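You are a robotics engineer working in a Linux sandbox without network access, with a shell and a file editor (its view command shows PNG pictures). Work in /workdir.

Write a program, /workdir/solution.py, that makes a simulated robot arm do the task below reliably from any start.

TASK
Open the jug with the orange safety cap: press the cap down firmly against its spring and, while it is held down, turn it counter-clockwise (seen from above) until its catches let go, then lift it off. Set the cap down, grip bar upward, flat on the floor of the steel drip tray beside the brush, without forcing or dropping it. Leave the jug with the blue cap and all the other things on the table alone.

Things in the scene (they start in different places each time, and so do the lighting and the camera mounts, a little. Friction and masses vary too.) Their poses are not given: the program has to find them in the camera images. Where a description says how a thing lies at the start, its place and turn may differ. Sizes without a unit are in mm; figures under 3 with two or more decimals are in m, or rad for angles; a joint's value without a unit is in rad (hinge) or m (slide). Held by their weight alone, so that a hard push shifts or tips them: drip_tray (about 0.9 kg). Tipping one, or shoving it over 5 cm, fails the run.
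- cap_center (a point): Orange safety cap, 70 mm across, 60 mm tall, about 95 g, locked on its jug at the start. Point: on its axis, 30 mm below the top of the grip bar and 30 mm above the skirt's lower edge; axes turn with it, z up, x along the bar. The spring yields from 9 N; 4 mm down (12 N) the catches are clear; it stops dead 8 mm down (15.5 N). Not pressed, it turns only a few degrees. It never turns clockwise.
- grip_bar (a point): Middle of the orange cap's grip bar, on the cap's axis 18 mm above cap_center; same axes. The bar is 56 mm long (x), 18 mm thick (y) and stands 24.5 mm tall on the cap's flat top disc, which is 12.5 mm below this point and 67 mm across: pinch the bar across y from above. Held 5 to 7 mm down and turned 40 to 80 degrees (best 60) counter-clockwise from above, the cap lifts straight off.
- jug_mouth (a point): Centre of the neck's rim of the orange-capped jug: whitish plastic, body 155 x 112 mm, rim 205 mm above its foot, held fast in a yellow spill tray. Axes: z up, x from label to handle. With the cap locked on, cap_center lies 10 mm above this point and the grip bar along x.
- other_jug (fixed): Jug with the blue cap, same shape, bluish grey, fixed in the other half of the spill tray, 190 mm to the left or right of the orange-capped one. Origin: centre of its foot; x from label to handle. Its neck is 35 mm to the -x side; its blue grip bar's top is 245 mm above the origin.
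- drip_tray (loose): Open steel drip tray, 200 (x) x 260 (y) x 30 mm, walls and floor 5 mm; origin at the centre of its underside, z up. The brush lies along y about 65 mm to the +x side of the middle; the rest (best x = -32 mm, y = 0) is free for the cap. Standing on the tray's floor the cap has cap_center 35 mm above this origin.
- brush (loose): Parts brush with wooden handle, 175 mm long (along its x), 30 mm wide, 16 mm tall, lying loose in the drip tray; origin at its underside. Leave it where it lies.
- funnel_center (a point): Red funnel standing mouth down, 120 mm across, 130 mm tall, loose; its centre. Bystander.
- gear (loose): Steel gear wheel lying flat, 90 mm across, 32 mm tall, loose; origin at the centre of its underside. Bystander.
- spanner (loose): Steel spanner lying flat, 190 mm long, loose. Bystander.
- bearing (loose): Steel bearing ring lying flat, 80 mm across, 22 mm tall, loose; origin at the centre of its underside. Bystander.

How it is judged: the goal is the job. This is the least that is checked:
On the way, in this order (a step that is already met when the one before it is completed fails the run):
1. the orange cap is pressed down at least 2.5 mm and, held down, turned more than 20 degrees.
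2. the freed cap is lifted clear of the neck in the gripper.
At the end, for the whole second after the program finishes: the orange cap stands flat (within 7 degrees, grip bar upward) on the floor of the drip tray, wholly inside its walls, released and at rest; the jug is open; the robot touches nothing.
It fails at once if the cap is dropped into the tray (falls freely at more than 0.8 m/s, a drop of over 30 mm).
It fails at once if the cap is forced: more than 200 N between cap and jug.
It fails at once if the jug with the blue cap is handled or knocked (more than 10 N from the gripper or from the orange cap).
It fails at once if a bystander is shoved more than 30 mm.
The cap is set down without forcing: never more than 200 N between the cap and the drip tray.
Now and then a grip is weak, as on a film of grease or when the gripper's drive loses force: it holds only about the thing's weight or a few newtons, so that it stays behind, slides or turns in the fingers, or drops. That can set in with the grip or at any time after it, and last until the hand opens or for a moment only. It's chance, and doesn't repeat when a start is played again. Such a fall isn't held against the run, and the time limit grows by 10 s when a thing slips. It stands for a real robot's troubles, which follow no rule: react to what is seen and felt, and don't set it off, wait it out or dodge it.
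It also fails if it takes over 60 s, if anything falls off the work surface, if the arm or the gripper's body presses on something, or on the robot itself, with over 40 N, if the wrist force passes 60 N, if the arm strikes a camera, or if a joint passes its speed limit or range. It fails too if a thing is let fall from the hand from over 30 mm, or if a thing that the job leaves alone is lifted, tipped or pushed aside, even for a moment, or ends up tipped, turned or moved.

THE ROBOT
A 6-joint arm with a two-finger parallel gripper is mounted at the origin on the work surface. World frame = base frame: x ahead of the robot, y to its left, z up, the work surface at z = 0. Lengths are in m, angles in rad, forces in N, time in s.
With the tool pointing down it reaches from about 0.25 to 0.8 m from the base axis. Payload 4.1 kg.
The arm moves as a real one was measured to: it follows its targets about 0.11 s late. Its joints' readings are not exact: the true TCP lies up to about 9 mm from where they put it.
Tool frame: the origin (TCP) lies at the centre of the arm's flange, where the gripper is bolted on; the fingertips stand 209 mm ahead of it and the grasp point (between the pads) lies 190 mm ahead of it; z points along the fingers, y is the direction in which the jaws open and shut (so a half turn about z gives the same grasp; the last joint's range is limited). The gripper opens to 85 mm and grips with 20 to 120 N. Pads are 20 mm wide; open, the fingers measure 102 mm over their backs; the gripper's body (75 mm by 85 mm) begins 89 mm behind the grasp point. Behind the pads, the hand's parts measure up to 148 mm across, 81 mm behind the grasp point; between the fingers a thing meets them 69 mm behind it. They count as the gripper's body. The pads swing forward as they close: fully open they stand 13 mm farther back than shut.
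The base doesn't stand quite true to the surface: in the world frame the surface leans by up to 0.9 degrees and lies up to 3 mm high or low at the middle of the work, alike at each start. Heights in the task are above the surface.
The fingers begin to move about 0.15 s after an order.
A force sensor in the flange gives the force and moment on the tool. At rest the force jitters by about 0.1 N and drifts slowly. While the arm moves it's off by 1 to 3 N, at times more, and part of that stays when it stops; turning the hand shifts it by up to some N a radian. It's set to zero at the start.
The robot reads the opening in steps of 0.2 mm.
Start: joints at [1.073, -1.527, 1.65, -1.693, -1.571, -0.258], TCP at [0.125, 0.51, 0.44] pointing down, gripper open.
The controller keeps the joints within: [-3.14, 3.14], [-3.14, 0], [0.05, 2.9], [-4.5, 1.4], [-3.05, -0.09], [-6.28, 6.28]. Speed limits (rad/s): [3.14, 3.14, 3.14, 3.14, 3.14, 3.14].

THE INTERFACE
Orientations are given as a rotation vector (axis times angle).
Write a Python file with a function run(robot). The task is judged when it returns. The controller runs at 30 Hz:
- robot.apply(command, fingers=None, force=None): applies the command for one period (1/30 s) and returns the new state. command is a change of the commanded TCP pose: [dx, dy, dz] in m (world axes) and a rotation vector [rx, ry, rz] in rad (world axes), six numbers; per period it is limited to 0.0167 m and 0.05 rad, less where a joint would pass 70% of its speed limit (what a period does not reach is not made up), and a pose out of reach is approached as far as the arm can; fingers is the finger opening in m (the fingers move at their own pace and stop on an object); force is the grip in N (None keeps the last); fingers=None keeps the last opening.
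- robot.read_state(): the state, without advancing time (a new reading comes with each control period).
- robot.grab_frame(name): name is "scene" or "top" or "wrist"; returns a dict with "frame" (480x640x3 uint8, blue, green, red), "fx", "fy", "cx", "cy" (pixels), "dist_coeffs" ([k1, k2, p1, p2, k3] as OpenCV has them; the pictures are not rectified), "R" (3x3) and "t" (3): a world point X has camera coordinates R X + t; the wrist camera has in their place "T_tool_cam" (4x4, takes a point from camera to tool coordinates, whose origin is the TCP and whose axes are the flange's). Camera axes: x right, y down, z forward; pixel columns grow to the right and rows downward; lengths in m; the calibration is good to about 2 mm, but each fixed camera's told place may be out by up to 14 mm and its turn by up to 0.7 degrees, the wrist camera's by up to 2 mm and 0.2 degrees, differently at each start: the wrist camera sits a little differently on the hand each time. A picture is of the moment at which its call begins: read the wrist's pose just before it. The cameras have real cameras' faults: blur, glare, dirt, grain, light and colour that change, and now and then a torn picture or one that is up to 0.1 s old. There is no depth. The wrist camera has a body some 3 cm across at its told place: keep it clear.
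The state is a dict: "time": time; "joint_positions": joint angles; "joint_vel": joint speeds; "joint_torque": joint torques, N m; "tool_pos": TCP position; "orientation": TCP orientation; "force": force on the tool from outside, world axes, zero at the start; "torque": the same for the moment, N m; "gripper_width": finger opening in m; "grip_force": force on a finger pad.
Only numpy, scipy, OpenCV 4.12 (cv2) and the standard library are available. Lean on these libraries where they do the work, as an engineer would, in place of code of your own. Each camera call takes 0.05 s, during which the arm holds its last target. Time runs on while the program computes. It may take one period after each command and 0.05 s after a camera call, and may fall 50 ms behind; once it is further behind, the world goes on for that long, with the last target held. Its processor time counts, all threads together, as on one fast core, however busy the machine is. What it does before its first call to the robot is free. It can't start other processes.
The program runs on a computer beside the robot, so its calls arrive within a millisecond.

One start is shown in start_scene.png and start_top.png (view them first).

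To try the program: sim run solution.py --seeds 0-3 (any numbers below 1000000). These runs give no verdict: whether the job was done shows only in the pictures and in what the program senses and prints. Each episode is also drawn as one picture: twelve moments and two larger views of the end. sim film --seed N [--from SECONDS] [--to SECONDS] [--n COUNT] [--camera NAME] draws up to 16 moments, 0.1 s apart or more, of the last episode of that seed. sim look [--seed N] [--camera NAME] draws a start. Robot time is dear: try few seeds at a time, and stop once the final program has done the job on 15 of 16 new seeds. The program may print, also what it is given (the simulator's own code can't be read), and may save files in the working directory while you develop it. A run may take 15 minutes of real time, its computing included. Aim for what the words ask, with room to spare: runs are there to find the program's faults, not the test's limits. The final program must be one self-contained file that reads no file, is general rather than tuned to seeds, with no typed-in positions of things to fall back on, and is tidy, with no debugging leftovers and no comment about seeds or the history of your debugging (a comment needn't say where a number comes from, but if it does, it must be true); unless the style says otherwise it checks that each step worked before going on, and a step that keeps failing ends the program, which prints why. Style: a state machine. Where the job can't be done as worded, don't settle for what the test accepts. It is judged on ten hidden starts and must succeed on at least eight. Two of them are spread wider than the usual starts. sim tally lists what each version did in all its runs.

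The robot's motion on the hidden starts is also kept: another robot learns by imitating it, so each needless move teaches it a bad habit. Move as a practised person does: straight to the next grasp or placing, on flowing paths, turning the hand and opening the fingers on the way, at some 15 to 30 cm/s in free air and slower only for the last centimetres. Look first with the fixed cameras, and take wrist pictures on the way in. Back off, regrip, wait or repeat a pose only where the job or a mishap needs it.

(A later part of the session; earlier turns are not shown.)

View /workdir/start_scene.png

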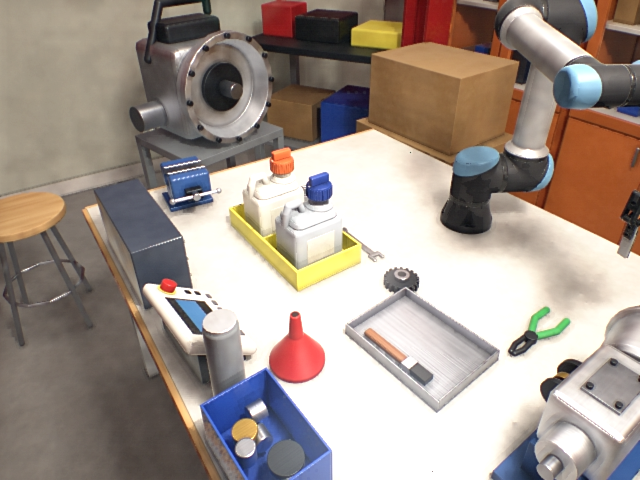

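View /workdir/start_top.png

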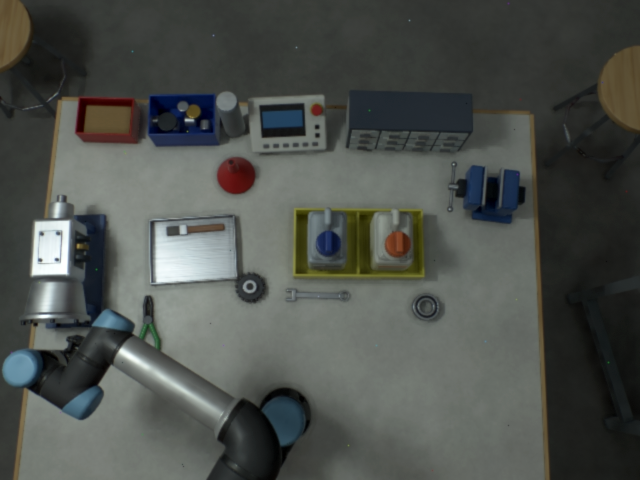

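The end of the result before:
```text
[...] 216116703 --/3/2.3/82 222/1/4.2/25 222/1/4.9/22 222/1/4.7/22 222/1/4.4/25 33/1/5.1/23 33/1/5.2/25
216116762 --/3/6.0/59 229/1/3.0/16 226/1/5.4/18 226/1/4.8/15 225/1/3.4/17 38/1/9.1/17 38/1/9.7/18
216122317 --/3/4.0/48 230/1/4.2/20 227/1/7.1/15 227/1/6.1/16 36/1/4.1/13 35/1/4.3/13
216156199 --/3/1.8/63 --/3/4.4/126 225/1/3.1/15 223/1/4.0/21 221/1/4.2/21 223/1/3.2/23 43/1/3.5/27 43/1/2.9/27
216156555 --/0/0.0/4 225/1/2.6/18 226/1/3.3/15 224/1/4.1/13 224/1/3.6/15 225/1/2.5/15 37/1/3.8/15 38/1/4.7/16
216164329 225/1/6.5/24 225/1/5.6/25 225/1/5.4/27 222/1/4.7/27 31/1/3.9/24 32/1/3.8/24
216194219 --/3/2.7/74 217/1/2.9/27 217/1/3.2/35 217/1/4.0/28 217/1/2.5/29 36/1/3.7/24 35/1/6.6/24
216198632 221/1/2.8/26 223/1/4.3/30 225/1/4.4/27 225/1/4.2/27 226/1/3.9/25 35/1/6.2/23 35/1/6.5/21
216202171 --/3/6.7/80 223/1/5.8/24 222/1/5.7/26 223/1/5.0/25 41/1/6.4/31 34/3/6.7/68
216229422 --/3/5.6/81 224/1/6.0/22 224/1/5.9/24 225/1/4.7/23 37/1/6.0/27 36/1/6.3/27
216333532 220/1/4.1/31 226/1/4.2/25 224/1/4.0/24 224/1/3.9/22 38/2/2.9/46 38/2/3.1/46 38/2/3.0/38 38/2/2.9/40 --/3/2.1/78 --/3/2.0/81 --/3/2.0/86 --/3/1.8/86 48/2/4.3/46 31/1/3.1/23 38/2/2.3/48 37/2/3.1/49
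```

```bash
cd /workdir; cat > ed4.py <<'E'
from edlib import *
rep("    DBG.append(coarse.max() / np.median(coarse))\n","")
rep("DBG=[]\n","")
rep("coarse.max() < 1.5 *","coarse.max() < 1.8 *")
rep('''    core = cv2.minMaxLoc(cv2.blur(np.maximum(red, 0) * bright, window))[3]
''','''    within = cv2.circle(np.zeros(red.shape, np.uint8), tuple((2 * (pixel - low)).astype(int)),
                        int(2 * reach * scale), 1, -1)
    core = cv2.minMaxLoc(cv2.blur(np.maximum(red, 0) * bright, window), within)[3]
''')
rep('''    middle = (outline.max(0) + outline.min(0)) / 2
    start''','''    middle = middle_of(outline)
    start''')
rep('''def slide_in_hand''','''def middle_of(outline):
    return (outline.max(0) + outline.min(0)) / 2


def slide_in_hand''')
rep('''HOLD_WIDTH = (0.009, 0.0205)     # opening with the bar between the pads
''','''EMPTY_WIDTH = 0.004             # shut this far, the hand holds nothing
ASKEW_WIDTH = 0.0205            # open this far, the pads are not flat on the bar
''')
rep('''JUG_SPACING = 0.190
''','''JUG_SPACING = 0.190
JUG_HALF = np.array([0.078, 0.056])
JUG_BEHIND_NECK = 0.035
FUNNEL_HEIGHT = 0.130
''')
rep('''TRAVEL_HEIGHT =''','''HAND_CORNERS = np.array([[0.04, 0.075], [0.04, -0.075], [-0.04, 0.075], [-0.04, -0.075], [0, 0.075],
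                         [0, -0.075], [-0.045, 0], [0.09, 0], [0.09, -0.03]])   # from above, with camera
TRAVEL_HEIGHT =''')
i=s.index('class Job'); j=s.index('def run(robot)')
rep(s[i:j],'''class Job:
    """Each state is a method that does one step, checks it and returns the next state.

    Usual course: survey, travel, aim, press, turn, lift, carry, set_down, let_go, inspect.
    After a slip: regrip, put_back, search and pinch lead back into it.
    """

    def __init__(self, robot):
        self.arm = Arm(robot)
        self.failures = Counter()
        self.wrist_camera = None    # a wrist shot, kept for its calibration
        self.cap = None             # (x, y, z, yaw) of the cap when last known
        self.locked = None          # the same while it was locked on, from the wrist camera
        self.blue_cap = None
        self.freed = False
        self.seat = 0.0             # TCP height with the fingertips on the unpressed cap
        self.rough_tray = None
        self.tray_fits = []
        self.next_glance = 0.0
        self.unloaded = np.zeros(6)

    def run(self):
        state = self.survey
        try:
            while state is not None:
                print(f"{self.arm.time:5.1f} s  {state.__name__}")
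                state = state()
            print("Done: the cap stands in the drip tray.")
        except GiveUp as reason:
            self.arm.halt(0.3)
            self.arm.finish()
            print(f"Gave up: {reason}.")

    def retry(self, reason, state):
        print(f"         {reason}")
        self.failures[reason] += 1
        if self.failures[reason] >= MAX_TRIES:
            raise GiveUp(f"{reason}, {MAX_TRIES} times")
        return state

    # What is known and felt.

    @property
    def tray(self):
        return np.median(self.tray_fits, axis=0) if len(self.tray_fits) >= 3 else self.rough_tray

    @property
    def spot(self):
        return self.tray[:2] + turn2(self.tray[2]) @ TRAY_SPOT

    @property
    def turned(self):
        return nearest_half_turn(self.cap[3] - self.locked[3], TURN / 2)

    @property
    def hand_is_empty(self):
        return self.arm.width < EMPTY_WIDTH

    @property
    def grip_is_weak(self):
        return self.arm.state["grip_force"] < 0.7 * GRIP

    @property
    def push(self):
        """Upward force on the hand."""
        return self.arm.readings[-1][2] - self.unloaded[2]

    @property
    def cap_is_placed(self):
        local = turn2(-self.tray[2]) @ (self.cap[:2] - self.tray[:2])
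        print("DBG final", self.cap, local)
        return (np.all(np.abs(local) < TRAY_HALF - TRAY_WALL - CAP_RADIUS - 0.003)
                and local[0] < BRUSH_EDGE - CAP_RADIUS and self.cap[2] < CAP_IN_TRAY + 0.02)

    def slide(self):
        view = self.arm.look("wrist")
        return slide_in_hand(view, self.arm.position, self.arm.goal[3])

    def hand_fits(self, yaw):
        """Whether the hand, turned to yaw, keeps off both jugs when it is down at the cap."""
        corners = HAND_CORNERS @ turn2(yaw).T + self.cap[:2]
        for neck in (self.locked[:2], self.blue_cap):
            local = (corners - neck) @ turn2(self.locked[3]) - [JUG_BEHIND_NECK, 0]
            if np.all(np.abs(local) < JUG_HALF + 0.01, axis=1).any():
                return False
        return True

    def carry_height(self):
        """TCP height at which the cap clears what stands on its straight way to the tray."""
        start = self.arm.goal[:2]
        way = self.spot - start

        def passes(place):
            along = np.clip((place - start) @ way / max(way @ way, 1e-6), 0, 1)
            return np.linalg.norm(start + along * way - place) < 0.16

        if passes(self.blue_cap):
            return self.locked[2] + SEATED + 0.095
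        if passes(self.locked[:2]):
            return self.locked[2] + SEATED + 0.06
        obstacle = TRAY_RIM if np.linalg.norm(way) < 0.13 else FUNNEL_HEIGHT
        return obstacle + CAP_HALF_HEIGHT + SEATED + 0.05

    # Actions shared by the states.

    def glance_at_tray(self):
        """Take a few wrist pictures of the tray in passing."""
        arm = self.arm
        if len(self.tray_fits) >= 5 or arm.time < self.next_glance:
            return
        if tray_in_sight(View(self.wrist_camera, arm.state), self.rough_tray):
            fit = fit_tray(arm.look("wrist"), self.rough_tray)
            self.next_glance = arm.time + 0.25
            if fit is not None:
                self.tray_fits.append(fit)

    def creep_down(self, highest, lowest, speed, threshold):
        """Let the descent run on slowly to a touch expected between two heights; returns its height or None.

        Higher up the arm is fast and the reading rough, so only a hard knock stops it there.
        """
        arm = self.arm
        duration = max(arm.goal[2] - lowest, 0) / speed + 0.3
        arm.move(duration, z=lowest, delay=max(arm.time_left - 0.3, 0), ramp=0.3)
        self.unloaded = arm.steady_load()
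        for _ in arm.run():
            if self.push > (threshold if arm.position[2] < highest else 10):
                return arm.position[2]
            if self.hand_is_empty:
                break
            if self.push < threshold / 3:
                self.unloaded = arm.steady_load()
        return None

    def close_hand(self):
        """Close on the bar, giving way sideways; tells whether the bar is held."""
        arm = self.arm
        arm.fingers, arm.grip = 0.0, GRIP
        widths = deque([1.0], maxlen=3)
        for _ in arm.run(1.0):
            arm.give_way(self.unloaded)
            widths.append(arm.width)
            if arm.width < ASKEW_WIDTH and np.ptp(widths) < 0.0007 and arm.time_left <= 0:
                break
        return EMPTY_WIDTH < arm.width < ASKEW_WIDTH

    # The states of the usual course.

    def survey(self):
        """Find both caps and the drip tray with the fixed cameras."""
        top, scene = self.arm.look("top"), self.arm.look("scene")
        caps = find_jug_caps(top, scene)
        if caps is None:
            return self.retry("the jugs' caps were not found", self.survey)
        self.rough_tray = find_tray(top, scene, caps)
        if self.rough_tray is None:
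            return self.retry("the drip tray was not found", self.survey)
        self.wrist_camera = self.arm.robot.grab_frame("wrist")
        orange, self.blue_cap = caps
        yaw = nearest_half_turn(heading(orange - self.blue_cap) + np.pi / 2, heading(orange))
        self.cap = np.array([*orange, CAP_ON_JUG, yaw])
        return self.travel

    def travel(self):
        """Swing over to the cap, above the jugs, with wrist pictures of tray and cap on the way."""
        arm = self.arm
        duration = travel_time(np.linalg.norm(self.cap[:2] - arm.goal[:2]))
        arm.move(max(duration, abs(self.cap[3] - arm.goal[3]) + 0.6), xy=self.cap[:2], yaw=self.cap[3])
        arm.move(1.2, z=TRAVEL_HEIGHT)
        for _ in arm.run(arm.time_left - 0.7):
            self.glance_at_tray()
        view = arm.look("wrist")
        outline = next(cap_outlines(view, self.cap[:3], 0.045), None)
        if outline is not None:
            seen = view.on_plane(middle_of(outline), self.cap[2])[:2]
            print("DBG coarse", self.cap, seen)
            if np.linalg.norm(seen - self.cap[:2]) < 0.05:
                arm.move(0.6, xy=seen)
        arm.finish(arm.time_left - 0.2)
        return self.aim

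    def aim(self):
        """Sink towards the cap while wrist pictures line the hand up with its bar."""
        arm = self.arm
        hover = self.cap[2] + SEATED + 0.045
        arm.move(max(1.1, travel_time(abs(arm.goal[2] - hover))), z=hover)
        arm.finish(arm.time_left - 1.1)
        rough, fits = self.cap.copy(), []
        for _ in range(14):
            fit = fit_cap(arm.look("wrist"), self.cap[:3], 0.02 if fits else 0.045)
            print("DBG", fit, arm.position)
            if fit is not None:
                fit[3] = nearest_half_turn(fit[3], rough[3])
            if fit is not None and abs(fit[3] - rough[3]) < 0.3:
                fits.append(fit)
                self.cap = np.median(fits[-3:], axis=0)
                arm.move(0.5, xy=self.cap[:2], yaw=self.cap[3])
                offset = arm.position - [*self.cap[:2], hover]
                if (len(fits) >= 3 and np.linalg.norm(offset[:2]) < 0.005 and offset[2] < 0.02
                        and np.all(np.abs(fit - self.cap) < [0.002, 0.002, 0.006, 0.05])):
                    break
            arm.finish(3 * PERIOD)
        else:
            return self.retry("the wrist camera did not make out the cap", self.search)
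        if self.locked is None:
            self.locked = self.cap.copy()
            camera_error = self.cap[:2] - rough[:2]
            self.rough_tray[:2] += camera_error
            self.blue_cap += camera_error
        if self.freed and self.cap_is_placed:
            arm.finish()
            return None
        arm.fingers = HAND_READY
        return self.pinch if self.freed else self.press

    def press(self):
        """Seat the fingertips on the disc, pinch the bar and push the cap down on its spring."""
        arm = self.arm
        expected = self.cap[2] + SEATED
        arm.move(0.9, z=expected + 0.006)
        touch = self.creep_down(expected + 0.014, expected - 0.016, 0.02, 5.0)
        print("DBG touch", touch, expected)
        if touch is None or touch > expected + 0.014:
            arm.stop_at_height(arm.position[2])
            return self.retry("the fingertips did not land on the cap's disc", self.let_go)
        arm.halt()
        # A cap that is partly turned rests lower, so the depth counts from the highest touch.
        self.seat = max(self.seat, touch)
        arm.move(0.35, z=self.seat - PRESS_DEPTH, ramp=0.1)
        if not self.close_hand():
            return self.retry("the fingers did not close on the bar", self.let_go)
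        print("DBG push", self.push, arm.position, arm.width)
        if self.push < 8:
            self.seat = 0.0
            return self.retry("the spring did not push back", self.let_go)
        if self.push > 19:      # against the dead stop
            arm.move(0.2, z=arm.position[2] + 0.001)
        return self.turn

    def turn(self):
        """Turn the pressed cap counter-clockwise; the pads stay flat on the bar only if it follows."""
        arm = self.arm
        angle = TURN - self.turned
        arm.move(angle + 0.35, yaw=self.cap[3] + angle, ramp=0.35)
        for _ in arm.run():
            arm.give_way(self.unloaded)
            twist = arm.readings[-1][5] - self.unloaded[5]
            if abs(twist) > 0.9 or not EMPTY_WIDTH < arm.width < ASKEW_WIDTH:
                print("DBG stop", twist, arm.width, arm.state["grip_force"])
                arm.halt()
                return self.retry("the cap did not turn with the hand", self.let_go)
        self.cap[2:] = self.seat - SEATED, arm.goal[3]
        self.freed = True
        return self.lift

    def lift(self):
        """Draw the cap straight up, gently at first, and see that it comes along."""
        arm = self.arm
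        start, height = arm.goal[2], self.carry_height()
        clear = min(height - 0.02, self.locked[2] + SEATED + 0.03)
        arm.move(0.6, z=start + 0.012)
        arm.move(max(1.1, travel_time(height - start)), z=height, delay=0.3)
        seen = False
        for _ in arm.run():
            arm.give_way(self.unloaded)
            risen = arm.position[2] - self.cap[2] - SEATED
            if self.push < -18:
                arm.stop_at_height(arm.position[2] - 0.002)
                self.freed = False
                return self.retry("the cap is still caught", self.let_go)
            if self.hand_is_empty:
                arm.halt(0.2)
                return self.retry("the cap stayed behind", self.let_go)
            if self.grip_is_weak and risen < 0.008:
                arm.halt(0.1)
                arm.move(0.1 + 25 * abs(arm.goal[2] - start), z=start)
                return self.retry("the grip has weakened", self.regrip)
            if risen > 0.012 and not seen:
                seen = True
                if self.slide() > 0.011 and self.slide() > 0.013:
                    arm.halt(0.15)
                    return self.retry("the cap slides in the fingers", self.put_back)
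            if arm.position[2] > clear:
                break
        return self.carry

    def carry(self):
        """Bring the cap over the free part of the tray and down towards its floor."""
        arm = self.arm
        duration = travel_time(np.linalg.norm(self.spot - arm.goal[:2]))
        arm.move(duration, xy=self.spot)
        low = CAP_IN_TRAY + SEATED + 0.035
        arm.move(travel_time(arm.goal[2] - low), z=low, delay=max(duration - 0.7, 0.4))
        for _ in arm.run(arm.time_left - 0.4):
            if self.hand_is_empty:
                arm.halt(0.4)
                return self.retry("the cap slipped out of the hand", self.search)
            if self.grip_is_weak:
                arm.grip = FULL_GRIP
            self.glance_at_tray()
        print("DBG tray", self.rough_tray, np.array(self.tray_fits))
        return self.set_down

    def set_down(self):
        """Lower the cap until the floor is felt, slowing earlier if it has slid in the fingers."""
        arm = self.arm
        floor = CAP_IN_TRAY + SEATED
        arm.move(0.6, xy=self.spot)
        slide = self.slide()
        print("DBG slide", slide)
        arm.move(0.7, z=min(arm.goal[2], floor + 0.009 + max(slide, 0)))
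        touch = self.creep_down(floor + 0.04, floor - 0.02, 0.013, 4.0)
        print("DBG floor", touch, floor, arm.goal)
        self.cap = np.array([*arm.goal[:2], CAP_IN_TRAY, arm.goal[3]])
        if self.hand_is_empty:
            arm.halt(0.2)
            return self.retry("the cap slipped out of the hand", self.let_go)
        if touch is None:
            raise GiveUp("the tray's floor was not felt")
        arm.stop_at_height(touch - 0.0004)
        arm.finish(5 * PERIOD)
        if self.push < 1.5:
            return self.retry("the cap does not rest on anything yet", self.set_down)
        if touch > floor + 0.04:
            raise GiveUp("something is in the way above the tray")
        return self.let_go

    def let_go(self):
        """Open the hand and rise to where the wrist camera sees the whole cap."""
        arm = self.arm
        arm.fingers = HAND_OPEN
        arm.move(0.9, z=max(arm.goal[2], self.cap[2] + SEATED + 0.07), delay=0.25)
        arm.finish()
        return self.inspect

    def inspect(self):
        """See where the cap stands and choose what is left to do."""
        arm = self.arm
        for _ in range(4):
            view = arm.look("wrist")
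            fit = fit_cap(view, self.cap[:3], 0.04)
            if fit is not None:
                break
            arm.finish(3 * PERIOD)
        else:
            return self.retry("the cap is not seen standing upright", self.search)
        self.cap = np.append(fit[:3], nearest_half_turn(fit[3], arm.goal[3]))
        if self.locked is None:
            return self.aim
        if np.linalg.norm(self.cap[:2] - self.locked[:2]) < 0.012 and abs(self.cap[2] - self.locked[2]) < 0.012:
            self.freed = self.turned > FREE_TURN
        elif self.cap_is_placed and view.eye[2] - self.cap[2] < 0.35:
            return None
        elif self.cap[2] < self.locked[2] - 0.06:
            yaws = [yaw for yaw in (self.cap[3], self.cap[3] - np.copysign(np.pi, self.cap[3])) if self.hand_fits(yaw)]
            if not yaws:
                raise GiveUp("the fallen cap lies too near a jug to be picked up")
            self.cap[3] = yaws[0]
        arm.move(0.7 + abs(self.cap[3] - arm.goal[3]), xy=self.cap[:2], yaw=self.cap[3])
        arm.finish(arm.time_left - 0.7)
        return self.aim

    # The states that mend a slip.

    def regrip(self):
        """Open the fingers where they are and take a new hold."""
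        arm = self.arm
        arm.finish()
        arm.fingers = HAND_READY
        arm.finish(0.3)
        if not self.close_hand():
            return self.retry("the fingers did not close on the bar", self.let_go)
        return self.lift

    def put_back(self):
        """Lower a cap that hangs loosely in the fingers until it rests where it was taken from."""
        arm = self.arm
        seat = self.cap[2] + SEATED
        arm.move(0.6, z=min(arm.goal[2], seat + 0.028))
        arm.finish(0.4)
        self.creep_down(seat + 0.04, seat - 0.005, 0.018, 4.0)
        arm.stop_at_height(arm.position[2])
        return self.let_go

    def search(self):
        """Rise, find the fallen cap with all cameras and move over it."""
        arm = self.arm
        arm.fingers = HAND_OPEN
        arm.move(max(travel_time(TRAVEL_HEIGHT - arm.goal[2]), 0.9), z=TRAVEL_HEIGHT)
        arm.finish()
        place = find_loose_cap([arm.look(camera) for camera in ("wrist", "top", "scene")])
        print("DBG loose", place)
        if place is None:
            return self.retry("the fallen cap was not found", self.search)
        if not 0.25 < np.linalg.norm(place[:2]) < 0.8:
            raise GiveUp("the fallen cap is out of reach")
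        self.cap[:3] = place
        arm.move(travel_time(np.linalg.norm(place[:2] - arm.goal[:2])), xy=place[:2])
        arm.finish()
        return self.inspect

    def pinch(self):
        """Take the freed cap by its bar without pressing it."""
        arm = self.arm
        seat = self.cap[2] + SEATED
        arm.move(0.9, z=seat + 0.008)
        touch = self.creep_down(seat + 0.014, seat + 0.003, 0.013, 4.0)
        if touch is not None:
            arm.stop_at_height(touch + 0.002)
        if not self.close_hand():
            return self.retry("the fingers did not close on the bar", self.let_go)
        return self.lift


''')
save()
E
python3 ed4.py; cat > inj.py <<'E'

_ap=_R.apply
import os
def _inj(s,c,f=None,g=None):
    st=s.r.read_state(); z=st['tool_pos']
    if not hasattr(s,'t0'): s.t0=None; s.done=False; s.delay=np.random.default_rng().uniform(0.3,3.2); s.lift=None
    if s.lift is None and st['gripper_width']<.02 and z[2]>.45: s.lift=st['time']
    if s.lift and not s.done and st['time']>s.lift+s.delay:
        if s.t0 is None: s.t0=st['time']; print('INJECT',s.delay,z)
        if st['time']<s.t0+.12: f=.024
        else: s.done=True
    return _ap(s,c,f,g)
_R.apply=_inj
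E
cat solution.py dbg.py inj.py > dev_drop.py; sim run dev_drop.py --seeds 23-26 > o.txt; bash sh.sh; grep drawn o.txt
```

```text

seed 23: ran (52.34 s, 0.82 s of it while the program computed) | {'wrist_N': 24.02, 'joint_speed': 0.49} | 0.0 s survey | 0.2 s travel | 3.4 s aim | 4.2 s press | 5.8 s turn | 7.2 s lift | DBG lift slide -0.004501731378597499 0.013906081854953067 | 8.0 s carry | INJECT 0.7396989992070923 [ 0.5128 -0.1122 0.5354] | the cap slipped out of the hand | 8.8 s search | DBG loose [ 0.1875 -0.1225 0.03 ] | 10.1 s travel | 11.4 s aim | 12.7 s pinch | the fingers did not close on the bar | 14.6 s let_go | 15.8 s inspect | DBG final [ 0.1977 -0.119 0.0488 0.0931] [-0.1792 -0.3591] | the cap does not stand on the tray's free floor | 15.8 s aim | 16.6 s pinch | the fingers did not close on the bar | 17.8 s let_go | 19.0 s inspect | the cap is not where it was let go | 19.6 s search | DBG loose [ 0.1925 -0.1275 0.03 ] | 21.2 s travel | 22.0 s aim | the wrist camera did not make out the cap | 25.0 s search | DBG loose [ 0.1925 -0.1275 0.03 ] | 26.8 s travel | 27.6 s aim | the wrist camera did not make out the cap | 30.9 s search | DBG loose [ 0.1925 -0.1275 0.03 ] | 32.6 s travel | 33.4 s aim | 34.8 s pinch | the fingers did not close on the bar | 36.1 s let_go | 37.3 s inspect | the cap is not where it was let go | 37.9 s search | DBG loose [ 0.1925 -0.1375 0.03 ] | 39.5 s travel | 40.3 s aim | 42.7 s pinch | the fingers did not close on the bar | 43.9 s let_go | 45.1 s inspect | the cap is not where it was let go | 45.7 s search | DBG loose [ 0.1925 -0.1525 0.03 ] | 47.3 s travel | 48.1 s aim | 49.4 s pinch | the fingers did not close on the bar | Gave up: the fingers did not close on the bar, 5 times. | /workdir/data/r_216640180.pkl |
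seed 24: ran (33.14 s, 0.76 s of it while the program computed) | {'wrist_N': 14.6, 'joint_speed': 0.32} | 0.0 s survey | 0.3 s travel | 3.0 s aim | 3.9 s press | 5.2 s turn | 6.7 s lift | DBG lift slide 0.0011601008980750853 0.0120030059880194 | 7.6 s carry | INJECT 0.6266968379804165 [ 0.5028 -0.0701 0.4951] | the cap slipped out of the hand | 8.2 s search | DBG loose [0.5575 0.1875 0.03 ] | 9.4 s travel | 10.2 s aim | the wrist camera did not make out the cap | 13.2 s search | DBG loose [0.5525 0.1825 0.03 ] | 15.0 s travel | 15.8 s aim | the wrist camera did not make out the cap | 17.8 s search | DBG loose [0.5525 0.1825 0.03 ] | 19.5 s travel | 20.3 s aim | the wrist camera did not make out the cap | 22.3 s search | DBG loose [0.5525 0.1825 0.03 ] | 24.1 s travel | 24.9 s aim | the wrist camera did not make out the cap | 26.8 s search | DBG loose [0.5525 0.1825 0.03 ] | 28.6 s travel | 29.4 s aim | the wrist camera did not make out the cap | Gave up: the wrist camera did not make out the cap, 5 times. | /workdir/data/r_216602117.pkl |
seed 25: ran (52.74 s, 0.74 s of it while the program computed) | {'wrist_N': 18.98, 'joint_speed': 0.36} | 0.0 s survey | 0.3 s travel | 3.9 s aim | 4.8 s press | 6.3 s turn | 7.7 s lift | DBG lift slide 0.007181200741647236 0.013290666273271967 | 8.5 s carry | INJECT 2.3772344661314952 [0.3899 0.103 0.5353] | the cap slipped out of the hand | 10.9 s search | DBG loose [0.2425 0.3075 0.03 ] | 12.1 s travel | 12.9 s aim | 14.4 s pinch | the fingers did not close on the bar | 15.8 s let_go | 16.9 s inspect | DBG final [0.241 0.3141 0.0435 1.7841] [-0.1651 0.0837] | the cap does not stand on the tray's free floor | 17.0 s aim | the wrist camera did not make out the cap | 19.5 s search | DBG loose [0.2425 0.3175 0.03 ] | 21.2 s travel | 22.0 s aim | 23.6 s pinch | the fingers did not close on the bar | 24.8 s let_go | 26.0 s inspect | DBG final [0.229 0.3092 0.0421 1.9139] [-0.1764 0.0774] | the cap does not stand on the tray's free floor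 | 26.0 s aim | the wrist camera did not make out the cap | 28.3 s search | DBG loose [0.2275 0.3125 0.03 ] | 30.1 s travel | 30.9 s aim | the wrist camera did not make out the cap | 33.7 s search | DBG loose [0.2275 0.3125 0.03 ] | 35.4 s travel | 36.2 s aim | 37.5 s pinch | the fingers did not close on the bar | 38.8 s let_go | 39.9 s inspect | DBG final [0.2162 0.3043 0.0443 1.9931] [-0.1885 0.0709] | the cap does not stand on the tray's free floor | 40.0 s aim | the wrist camera did not make out the cap | 42.3 s search | DBG loose [0.2175 0.3075 0.03 ] | 43.9 s travel | 44.7 s aim | 46.1 s pinch | the fingers did not close on the bar | 47.3 s let_go | 48.4 s inspect | DBG final [0.2049 0.2967 0.0417 2.0779] [-0.1988 0.062 ] | the cap does not stand on the tray's free floor | 48.5 s aim | the wrist camera did not make out the cap | Gave up: the wrist camera did not make out the cap, 5 times. | /workdir/data/r_216645806.pkl |
seed 26: ran (22.72 s, 0.32 s of it while the program computed) | {'wrist_N': 13.95, 'joint_speed': 0.41} | 0.0 s survey | 0.3 s travel | 3.2 s aim | 4.0 s press | 5.5 s turn | 6.9 s lift | DBG lift slide 0.001159740419075097 0.013256307468480721 | 7.8 s carry | INJECT 1.0911600615125465 [0.5791 0.0888 0.4972] | the cap slipped out of the hand | 8.9 s search | DBG loose [0.4525 0.1475 0.03 ] | 10.1 s travel | 10.9 s aim | 12.2 s pinch | 14.0 s lift | the grip has weakened | 14.2 s regrip | 15.0 s lift | DBG lift slide 0.007180226472753043 0.012709880171467292 | 16.5 s carry | 18.2 s set_down | DBG slide 0.005638732776105126 | DBG floor 0.2517130100613702 0.249 [0.4877 0.3467 0.229 0.2382] | 20.1 s let_go | 21.2 s inspect | DBG final [0.4883 0.3475 0.0353 0.219 ] [-0.0295 0.0009] | Done: the cap stands in the drip tray. | /workdir/data/r_216577646.pkl |4 run |seed 23 drawn, picture: /workdir/pics/film_49_23.png
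seed 24 drawn, picture: /workdir/pics/film_49_24.png
seed 25 drawn, picture: /workdir/pics/film_49_25.png
seed 26 drawn, picture: /workdir/pics/film_49_26.png
Traceback (most recent call last):
  File "/workdir/ed4.py", line 32, in <module>
    rep(s[i:j],'''class Job:
    ~~~^^^^^^^^^^^^^^^^^^^^^
  File "/workdir/edlib.py", line 4, in rep
    assert s.count(a)==1,(s.count(a),a); s=s.replace(a,b)
           ^^^^^^^^^^^^^
AssertionError: (0, 'class Job is\nthe state machine. Units are m, rad, N and s.\n"""\nfrom collections import Counter, deque\n\nimport cv2\nimport numpy as np\nfrom scipy.optimize import least_squares\nfrom scipy.spatial.transform import Rotation\n\ncv2.setNumThreads(1)\n\n# Heights on the cap are counted from its centre.\nCAP_RADIUS = 0.035\nCAP_HALF_HEIGHT = 0.030\nDISC_HEIGHT = 0.0055\nDISC_WIDTH = 0.0654\nCAP_ON_JUG = 0.223              # centre of a locked cap above the table\nCAP_IN_TRAY = 0.035             # centre of the cap standing in the drip tray\nJUG_SPACING = 0.190\nTRAY_HALF = np.array([0.100, 0.130])\nTRAY_RIM = 0.030\nTRAY_WALL = 0.005\nTRAY_SPOT = np.array([-0.030, 0.0])\nBRUSH_EDGE = 0.050              # the brush\'s near side along the tray\'s x\n\nPERIOD = 1 / 30\nSPEED = 0.27\nHAND_OPEN = 0.085\nHAND_READY = 0.032\nGRIP = 60.0\nFULL_GRIP = 120.0\nSEATED = 0.2085 + DISC_HEIGHT   # TCP above cap centre, fingertips on the disc\nTRAVEL_HEIGHT = CAP_ON_JUG + SEATED + 0.09\nHOLD_WIDTH = (0.009, 0.0205)     # opening with the bar between the pads\nPRESS_DEPTH = 0.006\nTURN = np.radians(60)\nFREE_TURN = np.radians(48)      # turned this far, the cap needs no more turning\nMAX_TRIES = 5\nDBG=[]\n\n\n# ---------------------------------------------------------------- geometry\n\ndef turn2(angle):\n    c, s = np.cos(angle), np.sin(angle)\n    return np.array([[c, -s], [s, c]])\n\n\ndef nearest_half_turn(angle, reference):\n    """The angle, give or take half turns, that lies nearest to the reference."""\n    return reference + (angle - reference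 + np.pi / 2) % np.pi - np.pi / 2\n\n\ndef heading(vector):\n    return np.arctan2(vector[1], vector[0])\n\n\ndef ring(radius, z):\n    a = np.linspace(0, 2 * np.pi, 36, endpoint=False)\n    return np.c_[radius * np.cos(a), radius * np.sin(a), np.full_like(a, z)]\n\n\n# Convex parts of the cap as their coloured outline appears in a picture.\nDISC_POINTS = np.vstack([ring(0.0336, 0.0), ring(0.0327, DISC_HEIGHT)])\nBAR_POINTS = np.array([[sx * x, sy * y, z] for sx in (-1, 1) for sy in (-1, 1) for x, y, z in (\n    (0.0275, 0.009, DISC_HEIGHT), (0.0275, 0.007, 0.028), (0.0255, 0.009, 0.028), (0.0255, 0.007, 0.030))])\n\n\n# -------------------------------------------------------------- perception\n\nclass View:\n    """One picture together with the camera\'s place in the world."""\n\n    def __init__(self, shot, state):\n        self.image = shot["frame"]\n        self.K = np.array([[shot["fx"], 0, shot["cx"]], [0, shot["fy"], shot["cy"]], [0, 0, 1.0]])\n        self.distortion = np.asarray(shot["dist_coeffs"], float)\n        if "T_tool_cam" in shot:\n            mount = np.asarray(shot["T_tool_cam"])\n            tool = Rotation.from_rotvec(state["orientation"]).as_matrix()\n            self.R = (tool @ mount[:3, :3]).T\n            self.eye = state["tool_pos"] + tool @ mount[:3, 3]\n        else:\n            self.R = np.asarray(shot["R"])\n            self.eye = -self.R.T @ shot["t"]\n\n    def project(self, points):\n        local = (np.reshape(points, (-1, 3)) - self.eye) @ self.R.T\n        pixels, _ = cv2.projectPoints(local, np.zeros(3), np.zeros(3), self.K, self.distortion)\n        return pixels.reshape(np.shape(points)[:-1] + (2,))\n\n    def on_plane(self, pixel, z):\n        """The point at height z that a pixel looks at."""\n        xy = cv2.undistortPoints(np.reshape(pixel, (1, 1, 2)).astype(float), self.K, self.distortion)\n        ray = self.R.T @ np.append(xy, 1.0)\n        return self.eye + ray * (z - self.eye[2]) / ray[2]\n\n    def plan(self, centre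, z, size, step, yaw=0.0):\n        """The picture resampled as a map of the plane at height z; columns run along yaw."""\n        grid = np.zeros((3, 3))\n        grid[:2, :2] = step * turn2(yaw)\n        grid[:, 2] = np.append(centre - grid[:2, :2] @ (np.array(size) - 1) / 2, z) - self.eye\n        maps = cv2.initUndistortRectifyMap(self.K, self.distortion, None, np.linalg.inv(self.R @ grid),\n                                           size, cv2.CV_32FC1)\n        return cv2.remap(self.image, *maps, cv2.INTER_LINEAR).astype(np.float32)\n\n\ndef white(image):\n    """Colour of the light, taken from the brighter half of a picture, which is mostly table."""\n    pixels = image[::4, ::4].reshape(-1, 3).astype(np.float32)\n    pixels = pixels[(pixels.max(1) < 250) & (pixels.min(1) > 3)]\n    if len(pixels) < 20:\n        return np.ones(3, np.float32)\n    pixels = pixels[pixels.sum(1) >= np.median(pixels.sum(1))]\n    return np.median(pixels / pixels.mean(1, keepdims=True), axis=0)\n\n\ndef tint(image, hue, width):\n    """Saturation of the pixels whose hue (degrees) is near the given one."""\n    h, s, v = cv2.split(cv2.cvtColor(image / white(image), cv2.COLOR_BGR2HSV))\n    return s * v / (v + 5) * np.clip(2 - np.abs((h - hue + 180) % 360 - 180) / width, 0, 1)\n\n\ndef disc(radius):\n    return cv2.getStructuringElement(cv2.MORPH_ELLIPSE, (2 * radius + 1, 2 * radius + 1))\n\n\n# The map on which things are searched for covers the arm\'s reach ahead of the base.\nMAP_CENTRE = np.array([0.5, 0.0])\nMAP_CELLS = 260\nMAP_STEP = 0.005\nORANGE, BLUE, WOOD = (18, 9), (228, 15), (20, 12)\n\n\ndef map_point(row, column, yaw=0.0):\n    return MAP_CENTRE + turn2(yaw) @ (np.array([column, row]) - (MAP_CELLS - 1) / 2) * MAP_STEP\n\n\ndef cap_spots(view, z, colour):\n    """Map of how much each place at height z looks like a cap-sized spot of one colour."""\n    inner, outer = np.pad(disc(6), 5), disc(11) - np.pad(disc(8), 3)\n    coloured = tint(view.plan(MAP_CENTRE, z, (MAP_CELLS,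 MAP_CELLS), MAP_STEP), *colour)\n    return np.maximum(cv2.filter2D(coloured, -1, inner / inner.sum() - outer / outer.sum()), 0)\n\n\ndef find_jug_caps(top, scene):\n    """Places of the orange and the blue cap: spots both cameras agree on, a jug\'s spacing apart."""\n    found = []\n    for colour in (ORANGE, BLUE):\n        above, aside = (cap_spots(view, CAP_ON_JUG, colour) for view in (top, scene))\n        score = np.sqrt(above * cv2.dilate(aside, disc(9)))\n        peaks = np.argwhere((above == cv2.dilate(above, disc(6))) & (score > 0.08))\n        found.append([(score[i, j], map_point(i, j)) for i, j in peaks])\n    pairs = [(a * b, orange, blue) for a, orange in found[0] for b, blue in found[1]\n             if a > 0.18 and abs(np.linalg.norm(orange - blue) - JUG_SPACING) < 0.02]\n    return max(pairs, key=lambda pair: pair[0])[1:] if pairs else None\n\n\ndef rectangle_score(grey):\n    """Map of how well four edges of the tray\'s size, square to the map, surround each place."""\n    half_x, half_y = np.round(TRAY_HALF / MAP_STEP).astype(int)\n    across = np.abs(cv2.Sobel(grey, -1, 1, 0, scale=1 / 8)) - np.abs(cv2.Sobel(grey, -1, 0, 1, scale=1 / 8))\n    across = np.clip(across, -0.08, 0.08)\n    x = np.maximum(cv2.dilate(cv2.blur(across, (1, 2 * half_y - 3)), np.ones((1, 3))), 0.002)\n    y = np.maximum(cv2.dilate(cv2.blur(-across, (2 * half_x - 3, 1)), np.ones((3, 1))), 0.002)\n    sides = np.roll(x, half_x, 1) * np.roll(x, -half_x, 1) * np.roll(y, half_y, 0) * np.roll(y, -half_y, 0)\n    return np.sqrt(np.sqrt(sides))\n\n\ndef find_tray(top, scene, jug_caps):\n    """The drip tray\'s (x, y, yaw) from the fixed cameras; the brush\'s handle marks its +x side."""\n    size = (MAP_CELLS, MAP_CELLS)\n    greys = [cv2.resize(np.log(view.plan(MAP_CENTRE, 0.025, (2 * MAP_CELLS,) * 2, MAP_STEP / 2).mean(2) + 8),\n                        size, interpolation=cv2.INTER_AREA) for view in (top, scene)]\n    free = np.ones(size, np.float32)\n    for place in jug_caps:\n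        cell = (place - MAP_CENTRE) / MAP_STEP + (MAP_CELLS - 1) / 2\n        cv2.circle(free, tuple(cell.astype(int)), int(0.14 / MAP_STEP), 0, -1)\n    best, pose = 0.045, None\n    for degrees in range(-90, 90, 4):\n        turn = cv2.getRotationMatrix2D(((MAP_CELLS - 1) / 2,) * 2, degrees, 1)\n        above, aside = (rectangle_score(cv2.warpAffine(grey, turn, size, borderMode=cv2.BORDER_REPLICATE))\n                        for grey in greys)\n        score = np.sqrt(above * cv2.dilate(aside, np.ones((15, 15)))) * cv2.warpAffine(free, turn, size)\n        _, peak, _, (column, row) = cv2.minMaxLoc(score)\n        if peak > best:\n            best, pose = peak, np.append(map_point(row, column, np.radians(degrees)), np.radians(degrees))\n    if pose is not None:\n        wood = sum(tint(view.plan(pose[:2], 0.015, (60, 60), 0.004, pose[2]), *WOOD) for view in (top, scene))\n        if wood[:, 7:25].sum() > wood[:, -25:-7].sum():\n            pose[2] += np.pi\n    return pose\n\n\ndef tray_in_sight(view, pose):\n    """Whether the wrist camera sees the whole tray, clear of the fingers."""\n    corners = (TRAY_HALF * [[1, 1], [1, -1], [-1, -1], [-1, 1]]) @ turn2(pose[2]).T + pose[:2]\n    u, v = view.project(np.c_[corners, np.full(4, TRAY_RIM)]).T\n    return u.min() > 0 and u.max() < 640 and v.min() > -10 and v.max() < 290\n\n\ndef fit_tray(view, pose):\n    """Refine the tray\'s pose on its outline in a wrist picture; None if the outline is faint."""\n    step, reach = 0.002, 22\n    half = np.round(TRAY_HALF / step).astype(int)\n    size = tuple(2 * (half + reach + 4) + 1)\n    best, fit = 0.15, None\n    for yaw in pose[2] + np.radians([-3, 0, 3]):\n        foot, rim = (np.log(cv2.GaussianBlur(view.plan(pose[:2], z, size, step, yaw), (0, 0), 0.8).sum(2) + 15)\n                     for z in (0.0, TRAY_RIM))\n        eye = turn2(-yaw) @ (view.eye[:2] - pose[:2])\n        shift, strength = np.zeros(2), 1.0\n        for axis in (0, 1):\n            def edges(grey, at):\n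                strip = (grey.T if axis == 0 else grey)[:, reach + 14:-reach - 14]\n                profile = np.abs(np.clip(2 * np.gradient(strip, axis=0), -0.3, 0.3).mean(1))\n                middle = len(profile) // 2 + at\n                return profile[middle - reach:middle + reach + 1]\n\n            both = 1.0\n            for side in (-1, 1):\n                outline = foot if side * eye[axis] > TRAY_HALF[axis] else rim\n                match = edges(outline, side * half[axis]) + 0.4 * edges(rim, side * (half[axis] - 2))\n                both = both * np.convolve(match, np.ones(3) / 3, "same")\n            shift[axis] = (both.argmax() - reach) * step\n            strength *= both.max() ** 0.25\n        if strength > best:\n            best, fit = strength, np.append(pose[:2] + turn2(yaw) @ shift, yaw)\n    return fit\n\n\ndef redness(image):\n    b, g, r = cv2.split(cv2.GaussianBlur(image, (0, 0), 0.6))\n    return (r - g) / (r + g + b + 5)\n\n\ndef cap_outlines(view, guess, reach):\n    """Outlines, in pixels, of the orange patch within reach of a point: strict first, then allowing for glare."""\n    scale = view.K[0, 0] / ((guess - view.eye) @ view.R[2])\n    pixel, margin = view.project(guess), (0.05 + reach) * scale\n    low = np.maximum(pixel - margin, 0).astype(int)\n    high = np.minimum(pixel + margin, view.image.shape[1::-1]).astype(int)\n    if (high - low).min() < max(margin, 10):\n        return\n    patch = view.image[low[1]:high[1], low[0]:high[0]] / white(view.image)\n    red, bright = (cv2.resize(layer, None, fx=2, fy=2) for layer in (redness(patch), patch[..., 2] - patch[..., 1]))\n    window = (int(0.08 * scale) + 1,) * 2\n    core = cv2.minMaxLoc(cv2.blur(np.maximum(red, 0) * bright, window))[3]\n    level, brightness = (cv2.blur(layer, window)[core[::-1]] for layer in (red, bright))\n    if level < 0.05:\n        return\n    for share in (0.42, 0.22, 0.6):\n        # Steel and shadows take on a dim red near the cap: these are cut off by brightness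 and width.\n        mask = ((red > share * level) & (bright< truncated 12119 characters >)\n        self.unloaded = arm.steady_load()\n        for _ in arm.run():\n            push = arm.readings[-1][2] - self.unloaded[2]\n            if push > (threshold if arm.position[2] < highest else 10):\n                return arm.position[2]\n            if push < threshold / 3:\n                self.unloaded = arm.steady_load()\n        return None\n\n    def close_hand(self):\n        """Close on the bar, giving way sideways; tells whether the bar is held."""\n        arm = self.arm\n        arm.fingers, arm.grip = 0.0, GRIP\n        widths = deque([np.inf], maxlen=3)\n        for _ in arm.run(1.0):\n            arm.give_way(self.unloaded)\n            widths.append(arm.width)\n            if arm.width < HOLD_WIDTH[1] and np.ptp(widths) < 0.0007 and arm.time_left <= 0:\n                break\n        return self.holding\n\n    # The states.\n\n    def survey(self):\n        """Find both caps and the drip tray with the fixed cameras."""\n        top, scene = self.arm.look("top"), self.arm.look("scene")\n        caps = find_jug_caps(top, scene)\n        if caps is None:\n            return self.retry("the jugs\' caps were not found", self.survey)\n        self.rough_tray = find_tray(top, scene, caps)\n        if self.rough_tray is None:\n            return self.retry("the drip tray was not found", self.survey)\n        self.wrist_camera = self.arm.robot.grab_frame("wrist")\n        orange, self.blue_cap = caps\n        yaw = nearest_half_turn(heading(orange - self.blue_cap) + np.pi / 2, heading(orange))\n        self.cap = np.array([*orange, CAP_ON_JUG, yaw])\n        return self.travel\n\n    def travel(self):\n        """Swing over to the cap, above the jugs, looking at the tray on the way."""\n        arm = self.arm\n        duration = travel_time(np.linalg.norm(self.cap[:2] - arm.goal[:2]))\n        arm.move(max(duration, abs(self.cap[3] - arm.goal[3]) + 0.6), xy=self.cap[:2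], yaw=self.cap[3])\n        arm.move(1.2, z=TRAVEL_HEIGHT)\n        for _ in arm.run(arm.time_left - 0.4):\n            self.glance_at_tray()\n        return self.aim\n\n    def aim(self):\n        """Sink towards the cap while wrist pictures line the hand up with its bar."""\n        arm = self.arm\n        hover = self.cap[2] + SEATED + 0.045\n        arm.move(max(1.2, travel_time(abs(arm.goal[2] - hover))), z=hover)\n        rough, fits, misses = self.cap.copy(), [], 0\n        while True:\n            fit = fit_cap(arm.look("wrist"), self.cap[:3], 0.015 if fits else 0.04)\n            if fit is None:\n                misses += 1\n            else:\n                fit[3] = nearest_half_turn(fit[3], self.cap[3])\n                fits.append(fit)\n                self.cap = np.median(fits[-3:], axis=0)\n                arm.move(0.5 + abs(self.cap[3] - arm.goal[3]), xy=self.cap[:2], yaw=self.cap[3])\n            print("DBG", fit, arm.position)\n            offset = arm.position - [*self.cap[:2], hover]\n            if (len(fits) >= 3 and np.linalg.norm(offset[:2]) < 0.005 and offset[2] < 0.02\n                    and np.all(np.abs(fits[-1] - self.cap) < [0.002, 0.002, 0.006, 0.05])):\n                break\n            if misses > 8 or len(fits) > 15:\n                return self.retry("the wrist camera did not make out the cap", self.search)\n            arm.finish(4 * PERIOD)\n        if self.neck is None:\n            self.neck, self.locked_yaw = self.cap[:3].copy(), self.cap[3]\n            camera_error = self.cap[:2] - rough[:2]\n            self.rough_tray[:2] += camera_error\n            self.blue_cap += camera_error\n        arm.fingers = HAND_READY\n        return self.pinch if self.freed else self.press\n\n    def press(self):\n        """Seat the fingertips on the disc, pinch the bar and push the cap down on its spring."""\n        arm = self.arm\n        seat = self.cap[2] + SEATED\n        arm.move(0.9, z=seat + 0.005)\n        touch = self.creep_down(seat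 + 0.012, seat - 0.014, 0.02, 5.0)\n        print("DBG touch", touch, seat)\n        if touch is None or touch > seat + 0.012:\n            arm.stop_at_height(arm.position[2])\n            return self.retry("the fingertips did not land on the cap\'s disc", self.let_go)\n        arm.halt()\n        # A cap that is partly turned rests lower, so the depth counts from the highest touch.\n        self.seat = max(self.seat, touch)\n        arm.move(0.35, z=self.seat - PRESS_DEPTH, ramp=0.1)\n        if not self.close_hand():\n            return self.retry("the fingers did not close on the bar", self.let_go)\n        push = arm.readings[-1][2] - self.unloaded[2]\n        print("DBG push", push, arm.position, arm.width)\n        if push < 9:\n            self.seat = 0.0\n            return self.retry("the spring did not push back", self.let_go)\n        if push > 19:\n            arm.move(0.2, z=arm.position[2] + 0.001)\n        return self.turn\n\n    def turn(self):\n        """Turn the pressed cap counter-clockwise; the pads stay flat on the bar only if it follows."""\n        arm = self.arm\n        turned = nearest_half_turn(self.cap[3] - self.locked_yaw, TURN / 2)\n        arm.move((TURN - turned) + 0.35, yaw=self.cap[3] + TURN - turned, ramp=0.35)\n        for _ in arm.run():\n            arm.give_way(self.unloaded)\n            twist = arm.readings[-1][5] - self.unloaded[5]\n            if abs(twist) > 0.8 or not self.holding:\n                arm.halt()\n                return self.retry("the cap did not turn with the hand", self.let_go)\n        print("DBG turned", arm.readings[-1] - self.unloaded, arm.width, arm.goal)\n        self.cap[3] = arm.goal[3]\n        self.freed = True\n        return self.lift\n\n    def pinch(self):\n        """Take the freed cap by its bar without pressing it."""\n        arm = self.arm\n        seat = self.cap[2] + SEATED\n        arm.move(0.9, z=seat + 0.010)\n        touch = self.creep_down(seat + 0.012, seat + 0.004, 0.012, 4.0)\n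        if touch is not None:\n            arm.stop_at_height(touch + 0.002)\n        if not self.close_hand():\n            return self.retry("the fingers did not close on the bar", self.let_go)\n        return self.lift\n\n    def regrip(self):\n        """Open the fingers where they are and take a new hold."""\n        arm = self.arm\n        arm.finish()\n        arm.fingers = HAND_READY\n        arm.finish(0.3)\n        if not self.close_hand():\n            return self.retry("the fingers did not close on the bar", self.let_go)\n        return self.lift\n\n    def lift(self):\n        """Draw the cap straight up, gently at first, and see that it comes along."""\n        arm = self.arm\n        start, seat = arm.goal[2], self.cap[2] + SEATED\n        way, blue = self.spot - arm.goal[:2], self.blue_cap - arm.goal[:2]\n        over_blue = np.linalg.norm(blue - way * np.clip(blue @ way / (way @ way), 0, 1)) < 0.16\n        height = self.neck[2] + SEATED + (0.095 if over_blue else 0.06)\n        arm.move(0.6, z=start + 0.012)\n        arm.move(max(1.1, travel_time(height - start)), z=height, delay=0.3)\n        seen = False\n        for _ in arm.run():\n            arm.give_way(self.unloaded)\n            risen = arm.position[2] - seat\n            if arm.readings[-1][2] - self.unloaded[2] < -18:\n                arm.stop_at_height(arm.position[2] - 0.002)\n                self.freed = False\n                return self.retry("the cap is still caught", self.let_go)\n            if not self.holding:\n                arm.halt(0.2)\n                return self.retry("the cap stayed behind", self.let_go)\n            if self.grip_is_weak and risen < 0.008:\n                arm.halt(0.1)\n                arm.move(0.1 + 20 * abs(arm.goal[2] - start), z=start)\n                return self.retry("the grip has weakened", self.regrip)\n            if risen > 0.012 and not seen:\n                seen = True\n                slide = self.slide()\n                print("DBG lift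 slide", slide, risen)\n                if slide > 0.010 and self.slide() > 0.012:\n                    arm.halt(0.15)\n                    return self.retry("the cap stayed behind", self.let_go)\n            if arm.position[2] > self.neck[2] + SEATED + 0.03:\n                break\n        return self.carry\n\n    def carry(self):\n        """Bring the cap over the free part of the tray and down towards its floor."""\n        arm = self.arm\n        duration = travel_time(np.linalg.norm(self.spot - arm.goal[:2]))\n        arm.move(duration, xy=self.spot)\n        low = CAP_IN_TRAY + SEATED + 0.035\n        arm.move(travel_time(arm.goal[2] - low), z=low, delay=max(duration - 0.7, 0.2))\n        for _ in arm.run(arm.time_left - 0.4):\n            if not self.holding:\n                arm.halt(0.4)\n                return self.retry("the cap slipped out of the hand", self.search)\n            if self.grip_is_weak:\n                arm.grip = FULL_GRIP\n            self.glance_at_tray()\n        print("DBG tray", self.rough_tray, np.array(self.tray_fits))\n        return self.set_down\n\n    def set_down(self):\n        """Lower the cap until the floor is felt, slowing earlier if it has slid in the fingers."""\n        arm = self.arm\n        floor = CAP_IN_TRAY + SEATED\n        arm.move(0.6, xy=self.spot)\n        slide = self.slide()\n        print("DBG slide", slide)\n        arm.move(0.7, z=min(arm.goal[2], floor + 0.009 + max(slide, 0)))\n        touch = self.creep_down(floor + 0.04, floor - 0.02, 0.013, 4.0)\n        print("DBG floor", touch, floor, arm.goal)\n        if not self.holding:\n            arm.halt(0.2)\n            return self.retry("the cap slipped out of the hand", self.search)\n        if touch is None:\n            raise GiveUp("the tray\'s floor was not felt")\n        arm.stop_at_height(touch - 0.0004)\n        arm.finish(5 * PERIOD)\n        print("DBG rest", arm.readings[-1][2] - self.unloaded[2])\n        if arm.readings[-1][2] - self.unloaded[2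] < 1.5:\n            return self.retry("the cap does not rest on anything yet", self.set_down)\n        if touch > floor + 0.04:\n            raise GiveUp("something is in the way above the tray")\n        self.cap = np.array([*arm.goal[:2], CAP_IN_TRAY, arm.goal[3]])\n        return self.let_go\n\n    def let_go(self):\n        """Open the hand and rise to where the wrist camera sees the whole cap."""\n        arm = self.arm\n        arm.fingers = HAND_OPEN\n        arm.move(0.9, z=max(arm.goal[2], self.cap[2] + SEATED + 0.07), delay=0.25)\n        arm.finish()\n        return self.inspect\n\n    def inspect(self):\n        """See where the released cap stands and choose what is left to do."""\n        arm = self.arm\n        for _ in range(4):\n            fit = fit_cap(arm.look("wrist"), self.cap[:3], 0.025)\n            if fit is not None:\n                break\n            arm.finish(3 * PERIOD)\n        else:\n            return self.retry("the cap is not where it was let go", self.search)\n        fit[3] = nearest_half_turn(fit[3], arm.goal[3])\n        self.cap = fit\n        if np.linalg.norm(fit[:3] - self.neck) < 0.012:\n            self.freed = nearest_half_turn(fit[3] - self.locked_yaw, TURN / 2) > FREE_TURN\n            return self.aim\n        local = turn2(-self.tray[2]) @ (fit[:2] - self.tray[:2])\n        print("DBG final", fit, local)\n        room = TRAY_HALF - TRAY_WALL - CAP_RADIUS\n        if np.all(np.abs(local) < room) and local[0] < BRUSH_EDGE - CAP_RADIUS and fit[2] < CAP_IN_TRAY + 0.015:\n            return None\n        return self.retry("the cap does not stand on the tray\'s free floor", self.aim)\n\n    def search(self):\n        """Find a cap that has fallen, once it has come to rest."""\n        arm = self.arm\n        arm.fingers = HAND_OPEN\n        arm.move(max(travel_time(TRAVEL_HEIGHT - arm.goal[2]), 0.9), z=TRAVEL_HEIGHT)\n        arm.finish()\n        place = find_loose_cap([arm.look(camera) for camera in ("wrist", "top", "scene")])\n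        print("DBG loose", place)\n        if place is None:\n            return self.retry("the fallen cap was not found", self.search)\n        self.cap = np.append(place, arm.goal[3])\n        return self.travel\n\n\n')
```

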